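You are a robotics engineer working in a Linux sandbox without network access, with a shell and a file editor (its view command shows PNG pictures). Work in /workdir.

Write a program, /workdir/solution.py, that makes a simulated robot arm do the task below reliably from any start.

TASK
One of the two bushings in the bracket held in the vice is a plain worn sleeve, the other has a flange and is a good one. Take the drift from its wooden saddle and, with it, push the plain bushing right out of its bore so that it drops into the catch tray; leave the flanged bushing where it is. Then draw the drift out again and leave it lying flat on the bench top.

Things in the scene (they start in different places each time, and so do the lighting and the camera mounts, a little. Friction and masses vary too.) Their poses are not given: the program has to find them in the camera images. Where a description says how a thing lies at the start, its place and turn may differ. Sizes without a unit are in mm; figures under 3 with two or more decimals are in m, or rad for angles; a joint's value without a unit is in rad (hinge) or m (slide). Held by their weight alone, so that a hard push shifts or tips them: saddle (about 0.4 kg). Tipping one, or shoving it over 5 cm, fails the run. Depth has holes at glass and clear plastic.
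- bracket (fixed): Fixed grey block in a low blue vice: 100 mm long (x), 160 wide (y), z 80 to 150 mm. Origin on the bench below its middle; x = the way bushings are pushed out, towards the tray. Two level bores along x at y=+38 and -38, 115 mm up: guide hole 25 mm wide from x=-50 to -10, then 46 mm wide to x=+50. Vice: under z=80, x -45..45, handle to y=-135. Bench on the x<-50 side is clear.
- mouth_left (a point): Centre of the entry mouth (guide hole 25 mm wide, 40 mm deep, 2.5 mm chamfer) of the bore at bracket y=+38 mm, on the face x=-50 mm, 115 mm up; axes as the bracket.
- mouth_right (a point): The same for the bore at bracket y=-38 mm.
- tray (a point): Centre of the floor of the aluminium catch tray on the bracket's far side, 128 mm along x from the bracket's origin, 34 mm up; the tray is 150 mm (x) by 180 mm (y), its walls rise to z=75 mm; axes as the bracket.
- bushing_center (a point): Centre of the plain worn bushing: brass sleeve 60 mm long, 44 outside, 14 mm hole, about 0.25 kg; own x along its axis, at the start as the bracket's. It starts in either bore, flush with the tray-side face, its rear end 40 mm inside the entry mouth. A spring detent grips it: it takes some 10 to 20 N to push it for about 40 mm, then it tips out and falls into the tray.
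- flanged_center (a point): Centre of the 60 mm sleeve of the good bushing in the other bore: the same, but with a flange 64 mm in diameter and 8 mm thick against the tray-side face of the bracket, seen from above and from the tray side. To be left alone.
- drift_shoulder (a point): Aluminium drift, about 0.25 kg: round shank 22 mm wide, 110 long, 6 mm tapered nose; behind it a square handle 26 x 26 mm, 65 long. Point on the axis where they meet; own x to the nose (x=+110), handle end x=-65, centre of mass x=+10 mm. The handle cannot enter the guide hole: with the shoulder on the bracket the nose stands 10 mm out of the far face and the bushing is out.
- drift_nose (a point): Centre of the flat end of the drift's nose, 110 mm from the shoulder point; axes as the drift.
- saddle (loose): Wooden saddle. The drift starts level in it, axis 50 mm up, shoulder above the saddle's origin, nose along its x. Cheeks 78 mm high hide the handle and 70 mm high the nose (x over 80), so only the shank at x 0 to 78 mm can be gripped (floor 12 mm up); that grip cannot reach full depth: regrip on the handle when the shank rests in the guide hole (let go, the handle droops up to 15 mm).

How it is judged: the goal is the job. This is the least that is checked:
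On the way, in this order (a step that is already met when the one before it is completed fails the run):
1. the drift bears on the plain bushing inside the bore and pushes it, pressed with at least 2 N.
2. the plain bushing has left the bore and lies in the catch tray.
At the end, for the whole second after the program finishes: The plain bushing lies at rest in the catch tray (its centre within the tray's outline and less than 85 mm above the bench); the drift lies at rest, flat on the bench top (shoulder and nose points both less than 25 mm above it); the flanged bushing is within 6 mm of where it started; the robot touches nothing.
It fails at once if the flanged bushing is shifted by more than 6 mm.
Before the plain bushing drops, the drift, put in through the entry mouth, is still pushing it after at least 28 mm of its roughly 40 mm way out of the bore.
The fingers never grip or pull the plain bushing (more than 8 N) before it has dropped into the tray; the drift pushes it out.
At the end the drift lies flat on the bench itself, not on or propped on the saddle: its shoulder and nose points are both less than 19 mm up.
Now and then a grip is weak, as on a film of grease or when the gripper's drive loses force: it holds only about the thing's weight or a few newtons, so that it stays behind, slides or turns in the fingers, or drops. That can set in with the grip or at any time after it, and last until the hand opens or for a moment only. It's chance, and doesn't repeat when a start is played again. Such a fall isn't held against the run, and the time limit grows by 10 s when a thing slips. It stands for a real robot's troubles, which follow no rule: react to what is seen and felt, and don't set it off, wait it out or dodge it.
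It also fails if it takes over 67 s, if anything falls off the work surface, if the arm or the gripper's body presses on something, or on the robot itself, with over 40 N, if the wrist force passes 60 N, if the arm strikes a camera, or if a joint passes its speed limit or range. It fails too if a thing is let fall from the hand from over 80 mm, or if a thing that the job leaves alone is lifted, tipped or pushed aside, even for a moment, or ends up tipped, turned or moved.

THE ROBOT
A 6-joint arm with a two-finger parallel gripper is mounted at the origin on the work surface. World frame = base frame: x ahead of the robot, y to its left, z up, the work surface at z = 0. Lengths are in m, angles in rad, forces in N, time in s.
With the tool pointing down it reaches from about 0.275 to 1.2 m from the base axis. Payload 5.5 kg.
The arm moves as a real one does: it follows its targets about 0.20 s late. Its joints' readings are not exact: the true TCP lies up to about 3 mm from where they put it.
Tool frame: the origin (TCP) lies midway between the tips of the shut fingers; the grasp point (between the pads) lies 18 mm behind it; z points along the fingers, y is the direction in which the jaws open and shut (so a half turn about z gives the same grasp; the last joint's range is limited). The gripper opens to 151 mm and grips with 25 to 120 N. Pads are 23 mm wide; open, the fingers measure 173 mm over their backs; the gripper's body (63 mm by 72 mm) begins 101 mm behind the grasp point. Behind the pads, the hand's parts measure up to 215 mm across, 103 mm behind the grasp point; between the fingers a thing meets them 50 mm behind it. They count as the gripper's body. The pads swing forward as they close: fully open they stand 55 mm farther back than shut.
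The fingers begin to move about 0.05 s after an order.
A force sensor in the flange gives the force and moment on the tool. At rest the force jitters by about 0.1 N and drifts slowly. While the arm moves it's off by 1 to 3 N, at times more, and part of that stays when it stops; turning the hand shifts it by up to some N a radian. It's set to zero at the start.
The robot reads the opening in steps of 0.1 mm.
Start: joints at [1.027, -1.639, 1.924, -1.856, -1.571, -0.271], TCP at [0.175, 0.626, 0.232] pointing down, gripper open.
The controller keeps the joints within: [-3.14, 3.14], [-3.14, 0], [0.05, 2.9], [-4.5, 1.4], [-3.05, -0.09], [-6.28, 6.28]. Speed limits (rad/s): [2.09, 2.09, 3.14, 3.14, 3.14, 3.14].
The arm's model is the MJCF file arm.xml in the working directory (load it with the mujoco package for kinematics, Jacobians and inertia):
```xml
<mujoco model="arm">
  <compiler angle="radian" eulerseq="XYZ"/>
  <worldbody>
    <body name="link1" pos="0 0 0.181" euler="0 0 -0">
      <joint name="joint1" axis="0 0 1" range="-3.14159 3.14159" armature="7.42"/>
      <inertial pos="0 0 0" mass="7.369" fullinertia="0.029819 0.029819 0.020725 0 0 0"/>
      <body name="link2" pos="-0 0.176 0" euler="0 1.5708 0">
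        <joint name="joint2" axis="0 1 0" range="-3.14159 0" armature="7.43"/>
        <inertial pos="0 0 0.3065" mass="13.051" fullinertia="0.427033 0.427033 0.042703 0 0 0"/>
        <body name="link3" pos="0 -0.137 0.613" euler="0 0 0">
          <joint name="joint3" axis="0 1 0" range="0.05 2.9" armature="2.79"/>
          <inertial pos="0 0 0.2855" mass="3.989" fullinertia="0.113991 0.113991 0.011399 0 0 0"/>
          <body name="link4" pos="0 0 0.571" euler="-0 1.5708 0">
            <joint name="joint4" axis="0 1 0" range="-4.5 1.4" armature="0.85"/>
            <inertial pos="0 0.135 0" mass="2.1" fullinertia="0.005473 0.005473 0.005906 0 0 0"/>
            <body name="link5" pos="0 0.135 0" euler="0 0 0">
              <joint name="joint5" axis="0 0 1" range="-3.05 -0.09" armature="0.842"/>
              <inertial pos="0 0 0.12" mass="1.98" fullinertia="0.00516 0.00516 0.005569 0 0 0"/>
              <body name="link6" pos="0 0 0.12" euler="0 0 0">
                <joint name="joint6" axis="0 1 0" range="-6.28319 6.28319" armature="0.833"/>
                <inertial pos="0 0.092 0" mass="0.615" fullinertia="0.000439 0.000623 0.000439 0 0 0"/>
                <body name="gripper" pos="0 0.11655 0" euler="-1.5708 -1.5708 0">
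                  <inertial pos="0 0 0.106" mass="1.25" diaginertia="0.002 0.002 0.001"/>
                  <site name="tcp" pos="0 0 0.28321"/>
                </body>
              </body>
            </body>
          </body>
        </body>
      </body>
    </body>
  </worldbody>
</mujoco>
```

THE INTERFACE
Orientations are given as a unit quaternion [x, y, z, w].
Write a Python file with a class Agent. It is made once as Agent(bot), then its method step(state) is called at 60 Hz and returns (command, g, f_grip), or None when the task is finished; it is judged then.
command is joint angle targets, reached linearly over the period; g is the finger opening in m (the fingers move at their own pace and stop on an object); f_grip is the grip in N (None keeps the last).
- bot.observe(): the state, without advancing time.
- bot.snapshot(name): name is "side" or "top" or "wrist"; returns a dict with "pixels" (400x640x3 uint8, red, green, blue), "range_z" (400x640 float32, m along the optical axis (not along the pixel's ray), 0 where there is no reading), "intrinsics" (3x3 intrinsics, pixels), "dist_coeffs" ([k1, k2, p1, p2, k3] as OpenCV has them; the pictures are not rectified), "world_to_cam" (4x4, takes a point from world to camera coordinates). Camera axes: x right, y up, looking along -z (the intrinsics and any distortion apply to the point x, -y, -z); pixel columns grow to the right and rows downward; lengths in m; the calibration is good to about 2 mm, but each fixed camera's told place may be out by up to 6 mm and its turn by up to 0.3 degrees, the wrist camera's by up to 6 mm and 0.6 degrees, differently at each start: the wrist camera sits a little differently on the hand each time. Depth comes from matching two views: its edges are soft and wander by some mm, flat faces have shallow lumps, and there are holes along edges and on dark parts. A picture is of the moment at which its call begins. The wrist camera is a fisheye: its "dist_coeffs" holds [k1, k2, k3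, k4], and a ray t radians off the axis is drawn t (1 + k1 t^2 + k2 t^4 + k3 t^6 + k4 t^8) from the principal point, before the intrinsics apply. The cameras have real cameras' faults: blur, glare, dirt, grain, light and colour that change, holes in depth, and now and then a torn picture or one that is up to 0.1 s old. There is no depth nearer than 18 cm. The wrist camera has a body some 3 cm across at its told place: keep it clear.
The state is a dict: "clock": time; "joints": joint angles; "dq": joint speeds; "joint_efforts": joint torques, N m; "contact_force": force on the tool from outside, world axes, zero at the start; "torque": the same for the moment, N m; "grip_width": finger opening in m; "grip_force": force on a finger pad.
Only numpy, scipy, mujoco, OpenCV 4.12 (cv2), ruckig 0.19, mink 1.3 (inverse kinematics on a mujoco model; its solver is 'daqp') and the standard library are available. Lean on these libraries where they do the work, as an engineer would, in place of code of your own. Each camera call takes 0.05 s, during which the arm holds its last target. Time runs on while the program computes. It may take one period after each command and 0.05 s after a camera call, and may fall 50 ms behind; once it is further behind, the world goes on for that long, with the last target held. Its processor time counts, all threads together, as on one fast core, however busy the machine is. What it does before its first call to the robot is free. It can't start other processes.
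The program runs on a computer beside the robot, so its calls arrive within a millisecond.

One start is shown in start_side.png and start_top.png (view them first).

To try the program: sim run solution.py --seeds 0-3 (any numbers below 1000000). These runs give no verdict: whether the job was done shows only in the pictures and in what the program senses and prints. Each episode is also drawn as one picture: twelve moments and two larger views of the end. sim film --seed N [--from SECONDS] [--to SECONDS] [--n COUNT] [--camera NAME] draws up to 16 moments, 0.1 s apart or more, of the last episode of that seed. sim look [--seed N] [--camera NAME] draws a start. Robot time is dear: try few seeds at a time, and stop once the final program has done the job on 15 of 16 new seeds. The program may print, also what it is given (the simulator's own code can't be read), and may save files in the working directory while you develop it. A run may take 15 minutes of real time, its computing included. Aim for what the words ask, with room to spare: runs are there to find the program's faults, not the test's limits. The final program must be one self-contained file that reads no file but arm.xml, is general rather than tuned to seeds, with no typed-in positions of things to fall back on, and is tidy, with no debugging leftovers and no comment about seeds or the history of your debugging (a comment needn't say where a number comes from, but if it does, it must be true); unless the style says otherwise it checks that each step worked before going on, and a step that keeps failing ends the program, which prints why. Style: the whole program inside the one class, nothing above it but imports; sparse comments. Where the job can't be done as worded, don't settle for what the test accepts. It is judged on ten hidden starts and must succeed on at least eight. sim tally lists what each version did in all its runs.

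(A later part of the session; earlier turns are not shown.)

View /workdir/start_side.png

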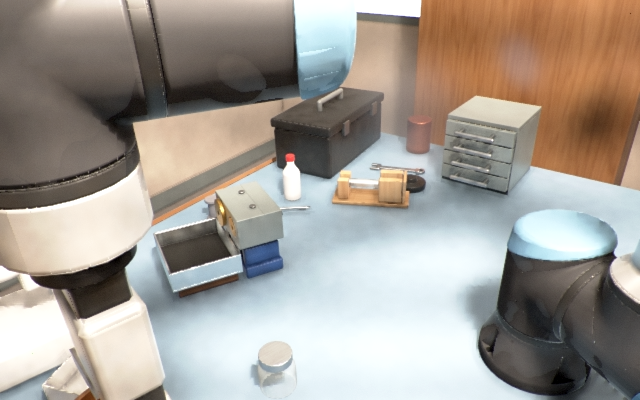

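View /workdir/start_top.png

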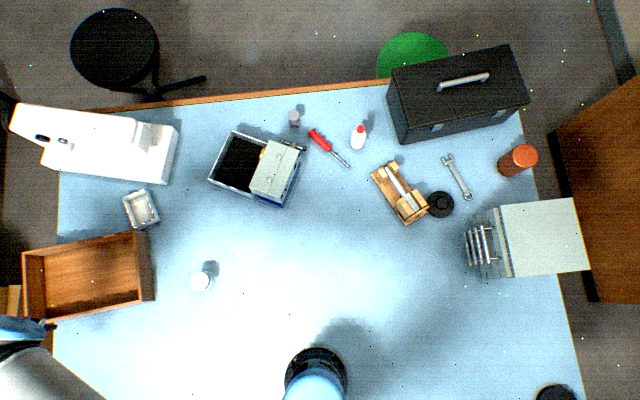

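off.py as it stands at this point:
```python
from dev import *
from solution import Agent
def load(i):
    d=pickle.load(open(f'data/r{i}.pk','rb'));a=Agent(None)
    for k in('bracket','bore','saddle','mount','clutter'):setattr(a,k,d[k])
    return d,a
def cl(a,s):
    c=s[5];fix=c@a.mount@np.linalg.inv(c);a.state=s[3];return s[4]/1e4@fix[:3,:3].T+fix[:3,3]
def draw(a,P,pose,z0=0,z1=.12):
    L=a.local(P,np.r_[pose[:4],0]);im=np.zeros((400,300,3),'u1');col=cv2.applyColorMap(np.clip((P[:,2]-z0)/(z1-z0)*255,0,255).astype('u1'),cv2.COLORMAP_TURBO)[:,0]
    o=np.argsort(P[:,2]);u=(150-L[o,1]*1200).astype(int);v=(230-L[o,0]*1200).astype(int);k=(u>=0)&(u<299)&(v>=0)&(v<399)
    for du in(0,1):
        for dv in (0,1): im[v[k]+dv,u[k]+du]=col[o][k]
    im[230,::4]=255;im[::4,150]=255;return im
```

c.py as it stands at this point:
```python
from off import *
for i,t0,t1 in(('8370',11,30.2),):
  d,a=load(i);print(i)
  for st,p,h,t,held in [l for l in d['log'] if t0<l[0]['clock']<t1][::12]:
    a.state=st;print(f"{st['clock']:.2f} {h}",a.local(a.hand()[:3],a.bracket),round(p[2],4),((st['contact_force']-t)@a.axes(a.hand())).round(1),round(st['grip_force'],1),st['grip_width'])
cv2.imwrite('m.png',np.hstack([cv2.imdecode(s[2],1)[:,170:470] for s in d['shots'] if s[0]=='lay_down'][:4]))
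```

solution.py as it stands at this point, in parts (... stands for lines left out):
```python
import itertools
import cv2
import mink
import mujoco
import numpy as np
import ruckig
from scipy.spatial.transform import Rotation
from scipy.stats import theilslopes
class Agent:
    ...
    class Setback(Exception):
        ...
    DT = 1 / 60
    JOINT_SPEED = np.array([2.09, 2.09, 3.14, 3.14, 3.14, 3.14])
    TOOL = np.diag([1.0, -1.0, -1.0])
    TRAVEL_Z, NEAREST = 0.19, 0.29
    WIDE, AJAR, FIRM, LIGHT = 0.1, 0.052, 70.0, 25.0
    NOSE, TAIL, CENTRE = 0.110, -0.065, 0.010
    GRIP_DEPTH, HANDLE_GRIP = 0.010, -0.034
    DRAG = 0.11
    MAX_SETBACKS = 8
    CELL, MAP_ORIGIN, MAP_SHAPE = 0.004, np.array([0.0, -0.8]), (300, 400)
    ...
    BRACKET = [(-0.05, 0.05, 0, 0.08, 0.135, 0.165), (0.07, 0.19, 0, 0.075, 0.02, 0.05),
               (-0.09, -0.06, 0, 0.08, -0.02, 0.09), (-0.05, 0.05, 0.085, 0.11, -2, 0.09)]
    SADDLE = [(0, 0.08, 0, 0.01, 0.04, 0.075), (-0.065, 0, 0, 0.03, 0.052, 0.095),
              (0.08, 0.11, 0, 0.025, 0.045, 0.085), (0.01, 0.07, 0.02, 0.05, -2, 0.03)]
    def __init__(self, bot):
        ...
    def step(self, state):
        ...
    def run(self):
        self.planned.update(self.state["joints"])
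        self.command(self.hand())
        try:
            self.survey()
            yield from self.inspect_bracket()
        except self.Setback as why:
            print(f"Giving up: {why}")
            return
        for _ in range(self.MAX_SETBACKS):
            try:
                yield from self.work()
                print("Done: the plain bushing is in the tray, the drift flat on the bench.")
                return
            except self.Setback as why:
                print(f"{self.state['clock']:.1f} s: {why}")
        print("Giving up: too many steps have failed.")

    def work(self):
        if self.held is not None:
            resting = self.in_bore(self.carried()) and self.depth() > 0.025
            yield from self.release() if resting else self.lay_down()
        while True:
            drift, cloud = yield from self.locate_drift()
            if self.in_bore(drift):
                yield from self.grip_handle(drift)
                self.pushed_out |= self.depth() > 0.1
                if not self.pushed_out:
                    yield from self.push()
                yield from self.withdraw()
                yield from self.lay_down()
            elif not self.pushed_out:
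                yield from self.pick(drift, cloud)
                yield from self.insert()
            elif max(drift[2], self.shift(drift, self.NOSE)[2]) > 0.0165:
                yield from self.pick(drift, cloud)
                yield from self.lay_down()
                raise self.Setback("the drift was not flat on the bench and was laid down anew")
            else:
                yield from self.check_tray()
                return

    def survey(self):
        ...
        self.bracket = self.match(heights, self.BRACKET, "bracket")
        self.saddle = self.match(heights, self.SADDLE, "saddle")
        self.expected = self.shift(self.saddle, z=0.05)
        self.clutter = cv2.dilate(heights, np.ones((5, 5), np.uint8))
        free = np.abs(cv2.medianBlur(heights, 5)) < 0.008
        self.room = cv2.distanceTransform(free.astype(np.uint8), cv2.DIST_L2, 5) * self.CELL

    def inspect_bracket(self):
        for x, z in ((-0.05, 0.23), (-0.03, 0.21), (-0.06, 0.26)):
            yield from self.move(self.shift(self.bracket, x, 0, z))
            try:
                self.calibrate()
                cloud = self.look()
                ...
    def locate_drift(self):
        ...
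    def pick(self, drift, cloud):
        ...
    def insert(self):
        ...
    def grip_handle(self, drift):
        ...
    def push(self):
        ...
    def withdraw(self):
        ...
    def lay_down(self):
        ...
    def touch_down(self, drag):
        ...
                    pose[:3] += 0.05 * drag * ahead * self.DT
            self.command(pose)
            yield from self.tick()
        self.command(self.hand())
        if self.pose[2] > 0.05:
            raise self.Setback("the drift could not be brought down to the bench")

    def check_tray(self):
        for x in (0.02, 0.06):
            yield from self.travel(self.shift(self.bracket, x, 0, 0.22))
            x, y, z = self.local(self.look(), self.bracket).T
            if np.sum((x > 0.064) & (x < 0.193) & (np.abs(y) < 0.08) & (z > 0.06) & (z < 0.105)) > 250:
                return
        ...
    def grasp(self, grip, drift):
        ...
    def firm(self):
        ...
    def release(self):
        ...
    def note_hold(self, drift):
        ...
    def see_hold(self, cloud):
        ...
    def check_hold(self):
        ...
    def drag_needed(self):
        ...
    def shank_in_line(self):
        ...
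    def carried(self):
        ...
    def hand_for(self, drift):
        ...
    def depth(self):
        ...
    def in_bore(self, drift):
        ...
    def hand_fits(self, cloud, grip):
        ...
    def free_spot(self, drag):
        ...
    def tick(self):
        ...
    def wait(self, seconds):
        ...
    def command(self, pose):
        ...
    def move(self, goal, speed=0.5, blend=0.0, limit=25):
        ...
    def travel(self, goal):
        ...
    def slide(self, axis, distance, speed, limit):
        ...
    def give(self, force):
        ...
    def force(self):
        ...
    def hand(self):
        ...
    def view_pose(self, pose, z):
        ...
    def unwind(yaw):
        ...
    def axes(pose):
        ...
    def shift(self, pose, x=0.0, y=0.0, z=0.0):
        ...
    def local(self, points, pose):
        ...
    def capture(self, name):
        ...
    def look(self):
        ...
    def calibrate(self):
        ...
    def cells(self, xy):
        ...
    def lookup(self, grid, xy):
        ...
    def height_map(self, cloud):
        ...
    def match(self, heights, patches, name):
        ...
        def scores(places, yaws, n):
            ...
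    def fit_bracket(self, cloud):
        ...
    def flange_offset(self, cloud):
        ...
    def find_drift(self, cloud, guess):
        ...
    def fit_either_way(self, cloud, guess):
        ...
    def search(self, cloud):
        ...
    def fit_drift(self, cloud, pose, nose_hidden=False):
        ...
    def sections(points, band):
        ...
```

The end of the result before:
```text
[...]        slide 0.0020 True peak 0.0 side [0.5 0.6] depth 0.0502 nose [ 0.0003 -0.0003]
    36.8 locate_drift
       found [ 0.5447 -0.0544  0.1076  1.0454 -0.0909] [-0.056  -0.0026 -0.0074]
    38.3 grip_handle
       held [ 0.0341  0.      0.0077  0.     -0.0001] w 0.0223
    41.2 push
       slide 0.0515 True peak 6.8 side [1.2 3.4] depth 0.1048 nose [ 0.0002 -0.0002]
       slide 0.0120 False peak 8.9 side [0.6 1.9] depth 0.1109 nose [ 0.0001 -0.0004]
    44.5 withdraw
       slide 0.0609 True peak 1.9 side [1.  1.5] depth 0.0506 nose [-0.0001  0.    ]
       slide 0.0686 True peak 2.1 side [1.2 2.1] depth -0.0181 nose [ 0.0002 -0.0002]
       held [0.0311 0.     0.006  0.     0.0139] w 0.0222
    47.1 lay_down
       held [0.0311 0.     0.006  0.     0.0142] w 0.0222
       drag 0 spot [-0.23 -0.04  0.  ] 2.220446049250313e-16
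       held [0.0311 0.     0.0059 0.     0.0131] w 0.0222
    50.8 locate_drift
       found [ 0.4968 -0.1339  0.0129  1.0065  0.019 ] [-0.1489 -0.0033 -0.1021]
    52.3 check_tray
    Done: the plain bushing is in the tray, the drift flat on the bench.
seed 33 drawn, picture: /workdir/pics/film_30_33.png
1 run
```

```bash
cd /workdir; cat > c.py <<'E'
from off import *
for f in sorted(glob.glob('data/r*')):
  d,a=load(f[6:10])
  for s in d['shots']:
    if s[0]=='inspect_bracket' and s[1]=='wrist': P=cl(a,s)
    if s[0]=='check_tray': Q=cl(a,s)
  x,y,z=a.local(P,a.bracket).T;pr=(x>.053)&(x<.06)&(z>.132)&(z<.152)
  c=[int(np.sum(pr&(abs(y-b)<.02))) for b in(.038,-.038)]
  T=lambda x,y,z:int(np.sum((x > 0.064) & (x < 0.193) & (np.abs(y) < 0.08) & (z > 0.06) & (z < 0.105)))
  top=d['shots'][0][4]/1e4;H=a.height_map(top)
  print(f,c,'tray empty/full',T(x,y,z),T(*a.local(Q,a.bracket).T))
E
python c.py; sed -n 1,330p solution.py; awk 'length>115' solution.py
```

```text
data/r19e7.pk [156, 0] tray empty/full 2 1518
data/r5ae1.pk [0, 167] tray empty/full 0 1538
data/r8370.pk [122, 0] tray empty/full 3 1543
data/ra628.pk [176, 0] tray empty/full 7 1010
data/racd2.pk [0, 186] tray empty/full 0 1562
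data/rb4dd.pk [173, 0] tray empty/full 5 989
data/rb88d.pk [0, 186] tray empty/full 0 1558
data/rf2a7.pk [154, 0] tray empty/full 0 953
data/rfded.pk [126, 0] tray empty/full 0 1534
import itertools

import cv2
import mink
import mujoco
import numpy as np
import ruckig
from scipy.spatial.transform import Rotation
from scipy.stats import theilslopes


class Agent:
    """Pushes the plain bushing out with the drift, then lays the drift on the bench.

    A pose is [x, y, z, yaw, pitch], its frame x ahead, y left, z up; positive pitch is
    nose down. The hand's pose is at the TCP with the wrist camera ahead, the drift's at
    its shoulder, the bore's at its entry mouth. Methods that take time are generators
    which yield once per control period.
    """

    class Setback(Exception):
        """A step did not work; the job goes on from wherever the drift now is."""

    DT = 1 / 60
    JOINT_SPEED = np.array([2.09, 2.09, 3.14, 3.14, 3.14, 3.14])
    TOOL = np.diag([1.0, -1.0, -1.0])
    TRAVEL_Z, NEAREST = 0.19, 0.29
    WIDE, AJAR, FIRM, LIGHT = 0.1, 0.052, 70.0, 25.0
    NOSE, TAIL, CENTRE = 0.110, -0.065, 0.010
    GRIP_DEPTH, HANDLE_GRIP = 0.010, -0.034
    DRAG = 0.11
    MAX_SETBACKS = 8

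    CELL, MAP_ORIGIN, MAP_SHAPE = 0.004, np.array([0.0, -0.8]), (300, 400)
    # Patches of a thing's height map: x from, to; |y| from, to; height from, to.
    BRACKET = [(-0.05, 0.05, 0, 0.08, 0.135, 0.165), (0.07, 0.19, 0, 0.075, 0.02, 0.05),
               (-0.09, -0.06, 0, 0.08, -0.02, 0.09), (-0.05, 0.05, 0.085, 0.11, -2, 0.09)]
    SADDLE = [(0, 0.08, 0, 0.01, 0.04, 0.075), (-0.065, 0, 0, 0.03, 0.052, 0.095),
              (0.08, 0.11, 0, 0.025, 0.045, 0.085), (0.01, 0.07, 0.02, 0.05, -2, 0.03)]

    def __init__(self, bot):
        self.bot = bot
        model = mujoco.MjModel.from_xml_path("arm.xml")
        self.planned, self.sensed = mink.Configuration(model), mink.Configuration(model)
        self.task = mink.FrameTask("tcp", "site", position_cost=1.0, orientation_cost=0.5)
        speeds = {f"joint{i + 1}": 0.8 * v for i, v in enumerate(self.JOINT_SPEED)}
        self.limits = [mink.ConfigurationLimit(model), mink.VelocityLimit(model, speeds)]
        self.otg = ruckig.Ruckig(5, self.DT)
        self.path, self.sample = ruckig.InputParameter(5), ruckig.OutputParameter(5)
        self.path.synchronization = ruckig.Synchronization.Phase
        self.path.max_acceleration = [1.5] * 3 + [4.0] * 2
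        self.path.max_jerk = [10.0] * 3 + [30.0] * 2
        self.opening = self.WIDE
        self.rays, self.mount = {}, None
        self.tare = np.zeros(3)
        self.held, self.pushed_out = None, False
        self.job = self.run()

    def step(self, state):
        self.state = state
        try:
            next(self.job)
        except StopIteration:
            return None
        turn = mink.SO3.from_matrix(self.axes(self.pose) @ self.TOOL)
        self.task.set_target(mink.SE3.from_rotation_and_translation(turn, self.pose[:3]))
        velocity = mink.solve_ik(self.planned, [self.task], self.DT, "daqp", 1e-8, limits=self.limits)
        self.planned.integrate_inplace(velocity, self.DT)
        return self.planned.q, self.opening, self.FIRM

    # The job

    def run(self):
        self.planned.update(self.state["joints"])
        self.command(self.hand())
        try:
            self.survey()
            yield from self.inspect_bracket()
        except self.Setback as why:
            print(f"Giving up: {why}")
            return
        for _ in range(self.MAX_SETBACKS):
            try:
                yield from self.work()
                print("Done: the plain bushing is in the tray, the drift flat on the bench.")
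                return
            except self.Setback as why:
                print(f"{self.state['clock']:.1f} s: {why}")
        print("Giving up: too many steps have failed.")

    def work(self):
        if self.held is not None:
            resting = self.in_bore(self.carried()) and self.depth() > 0.025
            yield from self.release() if resting else self.lay_down()
        while True:
            drift, cloud = yield from self.locate_drift()
            if self.in_bore(drift):
                yield from self.grip_handle(drift)
                self.pushed_out |= self.depth() > 0.1
                if not self.pushed_out:
                    yield from self.push()
                yield from self.withdraw()
                yield from self.lay_down()
            elif not self.pushed_out:
                yield from self.pick(drift, cloud)
                yield from self.insert()
            elif max(drift[2], self.shift(drift, self.NOSE)[2]) > 0.0165:
                yield from self.pick(drift, cloud)
                yield from self.lay_down()
                raise self.Setback("the drift was not flat on the bench and was laid down anew")
            else:
                yield from self.check_tray()
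                return

    def survey(self):
        cloud, _ = self.capture("top")
        cloud[:, 2] -= np.median(cloud[np.abs(cloud[:, 2]) < 0.02, 2])
        heights = self.height_map(cloud)
        self.bracket = self.match(heights, self.BRACKET, "bracket")
        self.saddle = self.match(heights, self.SADDLE, "saddle")
        self.expected = self.shift(self.saddle, z=0.05)
        self.clutter = cv2.dilate(heights, np.ones((5, 5), np.uint8))
        free = np.abs(cv2.medianBlur(heights, 5)) < 0.008
        self.room = cv2.distanceTransform(free.astype(np.uint8), cv2.DIST_L2, 5) * self.CELL

    def inspect_bracket(self):
        for x, z in ((-0.05, 0.23), (-0.03, 0.21), (-0.06, 0.26)):
            yield from self.move(self.shift(self.bracket, x, 0, z))
            try:
                self.calibrate()
                cloud = self.look()
                self.bracket = self.fit_bracket(cloud)
                self.bore = self.shift(self.bracket, -0.05, -self.flange_offset(cloud), 0.115)
                return
            except self.Setback as why:
                print(f"{self.state['clock']:.1f} s: {why}")
        raise self.Setback("the bracket could not be made out from close by")

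    def locate_drift(self):
        """Looks with the empty hand; ends above the drift with its pose and the cloud."""
        self.opening = self.AJAR
        guess = self.expected
        sweep = [self.shift(guess, -0.08), self.shift(self.bore, -0.25), self.shift(self.saddle, -0.1)]
        view, z = self.shift(guess, -0.05), self.TRAVEL_Z
        for _ in range(7):
            yield from self.travel(self.view_pose(view, z))
            cloud = self.look()
            cloud = cloud[cloud[:, 2] < self.pose[2] - 0.01]
            drift = self.find_drift(cloud, guess)
            if drift is None:
                if not sweep:
                    break
                view, z = sweep.pop(0), 0.3
                continue
            guess, view, z = drift, self.shift(drift, -0.05), self.TRAVEL_Z
            off = np.abs(self.view_pose(view, z) - self.pose)
            if off[:3].max() < 0.035 and off[3] < 0.3:
                self.expected = drift
                return drift, cloud
        raise self.Setback("the drift is nowhere to be seen")

    def pick(self, drift, cloud):
        stations = sorted(np.r_[0.018:0.047:0.002, -0.05:-0.02:0.004], key=lambda x: (x < 0, abs(x)))
        for x in stations:
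            grip = self.shift(drift, x, 0, -self.GRIP_DEPTH)
            grip[2], grip[4] = max(grip[2], 0.002), np.clip(grip[4], -0.5, 0.5)
            if self.hand_fits(cloud, grip):
                break
        else:
            raise self.Setback("there is no room for the fingers around the drift")
        yield from self.grasp(grip, drift)
        # A drift that fell against the vice lies under the bracket's overhang.
        ends = self.local(np.array([self.shift(drift, x)[:3] for x in (self.TAIL, self.NOSE)]), self.bracket)
        tucked = [x + 0.075 for x, y, _ in ends if -0.075 < x < -0.03 and abs(y) < 0.1]
        if tucked:
            yield from self.move(self.pose + np.r_[self.axes(self.bracket) @ [-max(tucked), 0, 0.015], 0, 0], 0.1)
        yield from self.move(self.view_pose(self.pose, self.TRAVEL_Z), 0.3, blend=0.04)

    def insert(self):
        start = self.shift(self.bore, -self.NOSE - 0.012)
        yield from self.travel(self.view_pose(self.hand_for(start), self.TRAVEL_Z))
        self.check_hold()
        axis = self.axes(self.bore)[:, 0]
        for _ in range(3):
            yield from self.move(self.hand_for(start), 0.25)
            self.check_hold()
            if np.abs(self.hand_for(start) - self.pose)[:3].max() > 0.0005:
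                yield from self.move(self.hand_for(start), 0.1)
            self.tare = self.state["contact_force"]
            entered = yield from self.slide(axis, 0.034 - self.depth(), 0.04, 15)
            if entered:
                rubbing = self.peak
                deepest = min(0.052, self.held[0] + self.NOSE - 0.024)
                yield from self.slide(axis, deepest - self.depth(), 0.025, 30)
                if self.peak > rubbing + 3.5 or self.shank_in_line():
                    yield from self.slide(-axis, 0.002, 0.025, 35)
                    yield from self.release()
                    return
            yield from self.slide(-axis, self.depth() + 0.012, 0.05, 35)
        raise self.Setback("the drift does not go into the guide hole")

    def grip_handle(self, drift):
        yield from self.grasp(self.shift(drift, self.HANDLE_GRIP, 0, -self.GRIP_DEPTH + 0.002), drift)
        level = self.shift(self.bore, self.depth() - self.NOSE)
        yield from self.move(self.hand_for(level), 0.05, limit=35)

    def push(self):
        """The bushing is out once the drift has run free and its shoulder meets the bracket."""
        axis = self.axes(self.bore)[:, 0]
        arrived = yield from self.slide(axis, self.NOSE - 0.005 - self.depth(), 0.03, 30)
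        if arrived and -self.force() @ axis < 6:
            self.tare = self.state["contact_force"]
            self.pushed_out = not (yield from self.slide(axis, 0.012, 0.01, 8))
        if not self.pushed_out:
            yield from self.slide(-axis, 0.002, 0.025, 35)
            raise self.Setback("the drift did not go home; it may have slid in the fingers")

    def withdraw(self):
        axis = self.axes(self.bore)[:, 0]
        yield from self.slide(-axis, self.depth() - 0.05, 0.08, 30)
        if not self.firm():
            raise self.Setback("the grip has gone weak, so the drift is left resting in the bore")
        for _ in range(3):
            if not (yield from self.slide(-axis, self.depth() + 0.018, 0.08, 30)):
                break
            self.check_hold()
            if self.depth() < -0.008:
                return
        raise self.Setback("the drift does not come out of the bore")

    def lay_down(self):
        drag = None
        for _ in range(3):
            planned, drag = drag, self.drag_needed()
            if drag == planned:
                break
            spot = self.free_spot(drag)
            if np.linalg.norm(spot[:2] - self.pose[:2]) > 0.08 or abs(spot[3] - self.pose[3]) > 0.2:
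                yield from self.travel(self.view_pose(spot, self.TRAVEL_Z))
            else:
                yield from self.move(self.view_pose(spot, self.pose[2]), 0.25)
        yield from self.touch_down(drag)
        yield from self.release()
        self.expected[[2, 4]] = 0.013, 0

    def touch_down(self, drag):
        """Lowers the drift until the bench bears it; one that lands on an end is dragged flat."""
        start, ahead = self.pose[:3], self.axes(self.pose)[:, 0]
        self.tare = self.state["contact_force"]
        for _ in range(round(10 / self.DT)):
            z, support = self.hand()[2], self.force()[2]
            if z < 0.001 or (z < 0.018 and support > 5):
                break
            gap = self.pose[2] + self.held[2] - 0.013
            speed = min(np.interp(gap, [0.001, 0.025], [0.008, 0.08]), 0.03 if drag else 1)
            pose = self.pose.copy()
            pose[2] -= speed * np.clip(1 - support / 14, -0.3, 1) * self.DT
            if support > 14:
                pose[2] = max(pose[2], z)
            if z > 0.018 and support > 3:
                # A lower force setting does not ease a closed grip; backing the fingers off does.
                if self.state["grip_force"] > self.LIGHT:
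                    self.opening = max(self.opening, self.state["grip_width"]) + 0.0001
                if abs((pose[:3] - start) @ ahead) < self.DRAG:
                    pose[:3] += 0.05 * drag * ahead * self.DT
            self.command(pose)
            yield from self.tick()
        self.command(self.hand())
        if self.pose[2] > 0.05:
            raise self.Setback("the drift could not be brought down to the bench")

    def check_tray(self):
        for x in (0.02, 0.06):
            yield from self.travel(self.shift(self.bracket, x, 0, 0.22))
            x, y, z = self.local(self.look(), self.bracket).T
            if np.sum((x > 0.064) & (x < 0.193) & (np.abs(y) < 0.08) & (z > 0.06) & (z < 0.105)) > 250:
                return
        self.pushed_out = False
        raise self.Setback("the bushing is not in the tray")

    # The drift in the hand

    def grasp(self, grip, drift):
        self.opening = self.AJAR
        grip[3] = self.unwind(grip[3])
        yield from self.move(np.r_[grip[:2], self.pose[2], grip[3:]], 0.3, blend=0.02)
        yield from self.move(self.shift(grip, z=0.04), 0.3, blend=0.01)
        yield from self.move(grip, 0.1, limit=12)
        self.tare = self.state["contact_force"]
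        for _ in range(4):
            self.opening = 0.0
            for _ in range(round(0.6 / self.DT)):
                self.command(self.pose + np.r_[self.give(self.force()), 0, 0])
                yield
            if self.firm() and 0.01 < self.state["grip_width"] < 0.034:
                self.note_hold(drift)
                return
            self.opening = self.AJAR
            yield from self.move(grip, 0.1)
        raise self.Setback("the fingers get no firm hold of the drift")

    def firm(self):
        return self.state["grip_force"] > self.FIRM / 2

    def release(self):
        self.expected, self.held = self.carried(), None
        self.opening = self.AJAR
        yield from self.wait(0.45)

    def note_hold(self, drift):
        """Keeps the shoulder's place and the drift's pitch in the hand, which centres it sideways."""
        hand = self.hand()
        x, _, z = self.local(drift[:3], hand)
        self.held = np.array([x, 0, z, 0, drift[4] - hand[4]])

    def see_hold(self, cloud):
        """Updates the hold from the part ahead of the fingers; False if the drift has turned far."""
        drift, _ = self.fit_drift(cloud[self.local(cloud, self.hand())[:, 0] > 0.016], self.carried())
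        if drift is None or abs(drift[4] - self.hand()[4]) > 0.25:
            return False
        self.note_hold(drift)
        return True

    def check_hold(self):
        if not (self.see_hold(self.look()) or self.see_hold(self.look())):
            raise self.Setback("the drift has turned in the fingers")

    def drag_needed(self):
        """0 for a level drift, else the way along the hand's x that leads away from its low end."""
        cloud = self.look()
```

```bash
cd /workdir; python - <<'E'
s=open('solution.py').read()
def rep(a,b):
    global s
    assert s.count(a)==1,a
    s=s.replace(a,b)
rep("NOSE, TAIL, CENTRE = 0.110, -0.065, 0.010","NOSE, TAIL = 0.110, -0.065")
rep("""        while True:
            drift, cloud""","""        for _ in range(3):
            drift, cloud""")
rep("""                yield from self.check_tray()
                return
""","""                yield from self.check_tray()
                return
        raise self.Setback("the drift does not stay where it is put")
""")
rep("self.tare = np.zeros(3)","self.tare, self.peak = np.zeros(3), 0.0")
open('solution.py','w').write(s)
E
grep -n CENTRE solution.py; sim run solution.py --seeds 1000-1007
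```

```text
seed 1000: ran (32.94 s, 0.28 s of it while the program computed)
  peaks (forces smoothed over 0.04 s; joint_speed as a share of its limit): {'wrist_N': 15.29, 'joint_speed': 0.6}
  printed:
    Done: the plain bushing is in the tray, the drift flat on the bench.
seed 1001: ran (32.58 s, 0.35 s of it while the program computed)
  peaks (forces smoothed over 0.04 s; joint_speed as a share of its limit): {'wrist_N': 14.77, 'joint_speed': 0.61}
  printed:
    Done: the plain bushing is in the tray, the drift flat on the bench.
seed 1002: ran (32.34 s, 0.28 s of it while the program computed)
  peaks (forces smoothed over 0.04 s; joint_speed as a share of its limit): {'wrist_N': 16.68, 'joint_speed': 0.61}
  printed:
    Done: the plain bushing is in the tray, the drift flat on the bench.
seed 1003: ran (31.73 s, 0.28 s of it while the program computed)
  peaks (forces smoothed over 0.04 s; joint_speed as a share of its limit): {'wrist_N': 16.59, 'joint_speed': 0.62}
  printed:
    Done: the plain bushing is in the tray, the drift flat on the bench.
seed 1004: ran (32.08 s, 0.27 s of it while the program computed)
  peaks (forces smoothed over 0.04 s; joint_speed as a share of its limit): {'wrist_N': 16.75, 'joint_speed': 0.6}
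  printed:
    Done: the plain bushing is in the tray, the drift flat on the bench.
seed 1005: ran (33.57 s, 0.26 s of it while the program computed)
  peaks (forces smoothed over 0.04 s; joint_speed as a share of its limit): {'wrist_N': 16.56, 'joint_speed': 0.59}
  printed:
    Done: the plain bushing is in the tray, the drift flat on the bench.
seed 1006: ran (32.76 s, 0.33 s of it while the program computed)
  peaks (forces smoothed over 0.04 s; joint_speed as a share of its limit): {'wrist_N': 18.02, 'joint_speed': 0.59}
  printed:
    Done: the plain bushing is in the tray, the drift flat on the bench.
seed 1007: ran (32.32 s, 0.28 s of it while the program computed)
  peaks (forces smoothed over 0.04 s; joint_speed as a share of its limit): {'wrist_N': 17.78, 'joint_speed': 0.59}
  printed:
    Done: the plain bushing is in the tray, the drift flat on the bench.
seed 1000 drawn, picture: /workdir/pics/film_39_1000.png
seed 1001 drawn, picture: /workdir/pics/film_39_1001.png
seed 1002 drawn, picture: /workdir/pics/film_39_1002.png
seed 1003 drawn, picture: /workdir/pics/film_39_1003.png
seed 1004 drawn, picture: /workdir/pics/film_39_1004.png
seed 1005 drawn, picture: /workdir/pics/film_39_1005.png
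seed 1006 drawn, picture: /workdir/pics/film_39_1006.png
seed 1007 drawn, picture: /workdir/pics/film_39_1007.png
8 run
```

```bash
cd /workdir; sim run solution.py --seeds 1008-1015 | grep -v drawn; python -c "
import cv2,glob,numpy as np
for n,r in (('m.png',range(1000,1008)),('m2.png',range(1008,1016))):
    I=[cv2.resize(cv2.imread(glob.glob(f'pics/film_*_{s}.png')[0])[675:],None,fx=.75,fy=.75,interpolation=cv2.INTER_AREA) for s in r]
    cv2.imwrite(n,np.vstack([np.hstack(I[i:i+2]) for i in range(0,8,2)]))"; sim tally
```

View /workdir/m.png

View /workdir/m2.png

```text
seed 1008: ran (32.54 s, 0.29 s of it while the program computed)
  peaks (forces smoothed over 0.04 s; joint_speed as a share of its limit): {'wrist_N': 16.27, 'joint_speed': 0.58}
  printed:
    Done: the plain bushing is in the tray, the drift flat on the bench.
seed 1009: ran (31.67 s, 0.26 s of it while the program computed)
  peaks (forces smoothed over 0.04 s; joint_speed as a share of its limit): {'wrist_N': 18.01, 'joint_speed': 0.59}
  printed:
    Done: the plain bushing is in the tray, the drift flat on the bench.
seed 1010: ran (31.91 s, 0.23 s of it while the program computed)
  peaks (forces smoothed over 0.04 s; joint_speed as a share of its limit): {'wrist_N': 15.14, 'joint_speed': 0.59}
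  printed:
    Done: the plain bushing is in the tray, the drift flat on the bench.
seed 1011: ran (31.94 s, 0.21 s of it while the program computed)
  peaks (forces smoothed over 0.04 s; joint_speed as a share of its limit): {'wrist_N': 16.47, 'joint_speed': 0.62}
  printed:
    Done: the plain bushing is in the tray, the drift flat on the bench.
seed 1012: ran (32.59 s, 0.31 s of it while the program computed)
  peaks (forces smoothed over 0.04 s; joint_speed as a share of its limit): {'wrist_N': 16.64, 'joint_speed': 0.61}
  printed:
    Done: the plain bushing is in the tray, the drift flat on the bench.
seed 1013: ran (32.31 s, 0.24 s of it while the program computed)
  peaks (forces smoothed over 0.04 s; joint_speed as a share of its limit): {'wrist_N': 16.73, 'joint_speed': 0.58}
  printed:
    Done: the plain bushing is in the tray, the drift flat on the bench.
seed 1014: ran (34.19 s, 0.26 s of it while the program computed)
  peaks (forces smoothed over 0.04 s; joint_speed as a share of its limit): {'wrist_N': 17.24, 'joint_speed': 0.59}
  printed:
    Done: the plain bushing is in the tray, the drift flat on the bench.
seed 1015: ran (34.28 s, 0.29 s of it while the program computed)
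  peaks (forces smoothed over 0.04 s; joint_speed as a share of its limit): {'wrist_N': 16.62, 'joint_speed': 0.6}
  printed:
    Done: the plain bushing is in the tray, the drift flat on the bench.
8 run
versions 1-7: 20 runs
version 8, i3.py: 1 runs, on seeds 13; peak wrist force 17 N, highest fall 23 mm, largest shift of a thing to be left alone 0 mm
version 9, i4.py: 1 runs, on seeds 24; peak wrist force 18 N, highest fall 61 mm, largest shift of a thing to be left alone 1 mm
version 10, i1.py: 1 runs, on seeds 21; peak wrist force 18 N, highest fall 82 mm, largest shift of a thing to be left alone 2 mm
version 11, i2.py: 1 runs, on seeds 22; peak wrist force 18 N, highest fall 68 mm, largest shift of a thing to be left alone 0 mm
version 12, i3.py: 1 runs, on seeds 23; peak wrist force 20 N, highest fall 71 mm, largest shift of a thing to be left alone 1 mm
version 13, i3.py: 1 runs, on seeds 33; peak wrist force 64 N, highest fall 0 mm, largest shift of a thing to be left alone 2 mm
version 14, i2.py: 1 runs, on seeds 22; peak wrist force 18 N, highest fall 65 mm, largest shift of a thing to be left alone 0 mm
version 15, i2.py: 1 runs, on seeds 32; peak wrist force 19 N, highest fall 17 mm, largest shift of a thing to be left alone 2 mm
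version 16, i3.py: 1 runs, on seeds 33; peak wrist force 26 N, highest fall 20 mm, largest shift of a thing to be left alone 2 mm
version 17, i2.py: 1 runs, on seeds 32; peak wrist force 19 N, highest fall 30 mm, largest shift of a thing to be left alone 2 mm
version 18, i3.py: 1 runs, on seeds 33; peak wrist force 27 N, highest fall 18 mm, largest shift of a thing to be left alone 2 mm
version 19, solution.py as it stands: 16 runs, on seeds 1000-1015; peak wrist force 18 N, highest fall 26 mm, largest shift of a thing to be left alone 37 mm
```

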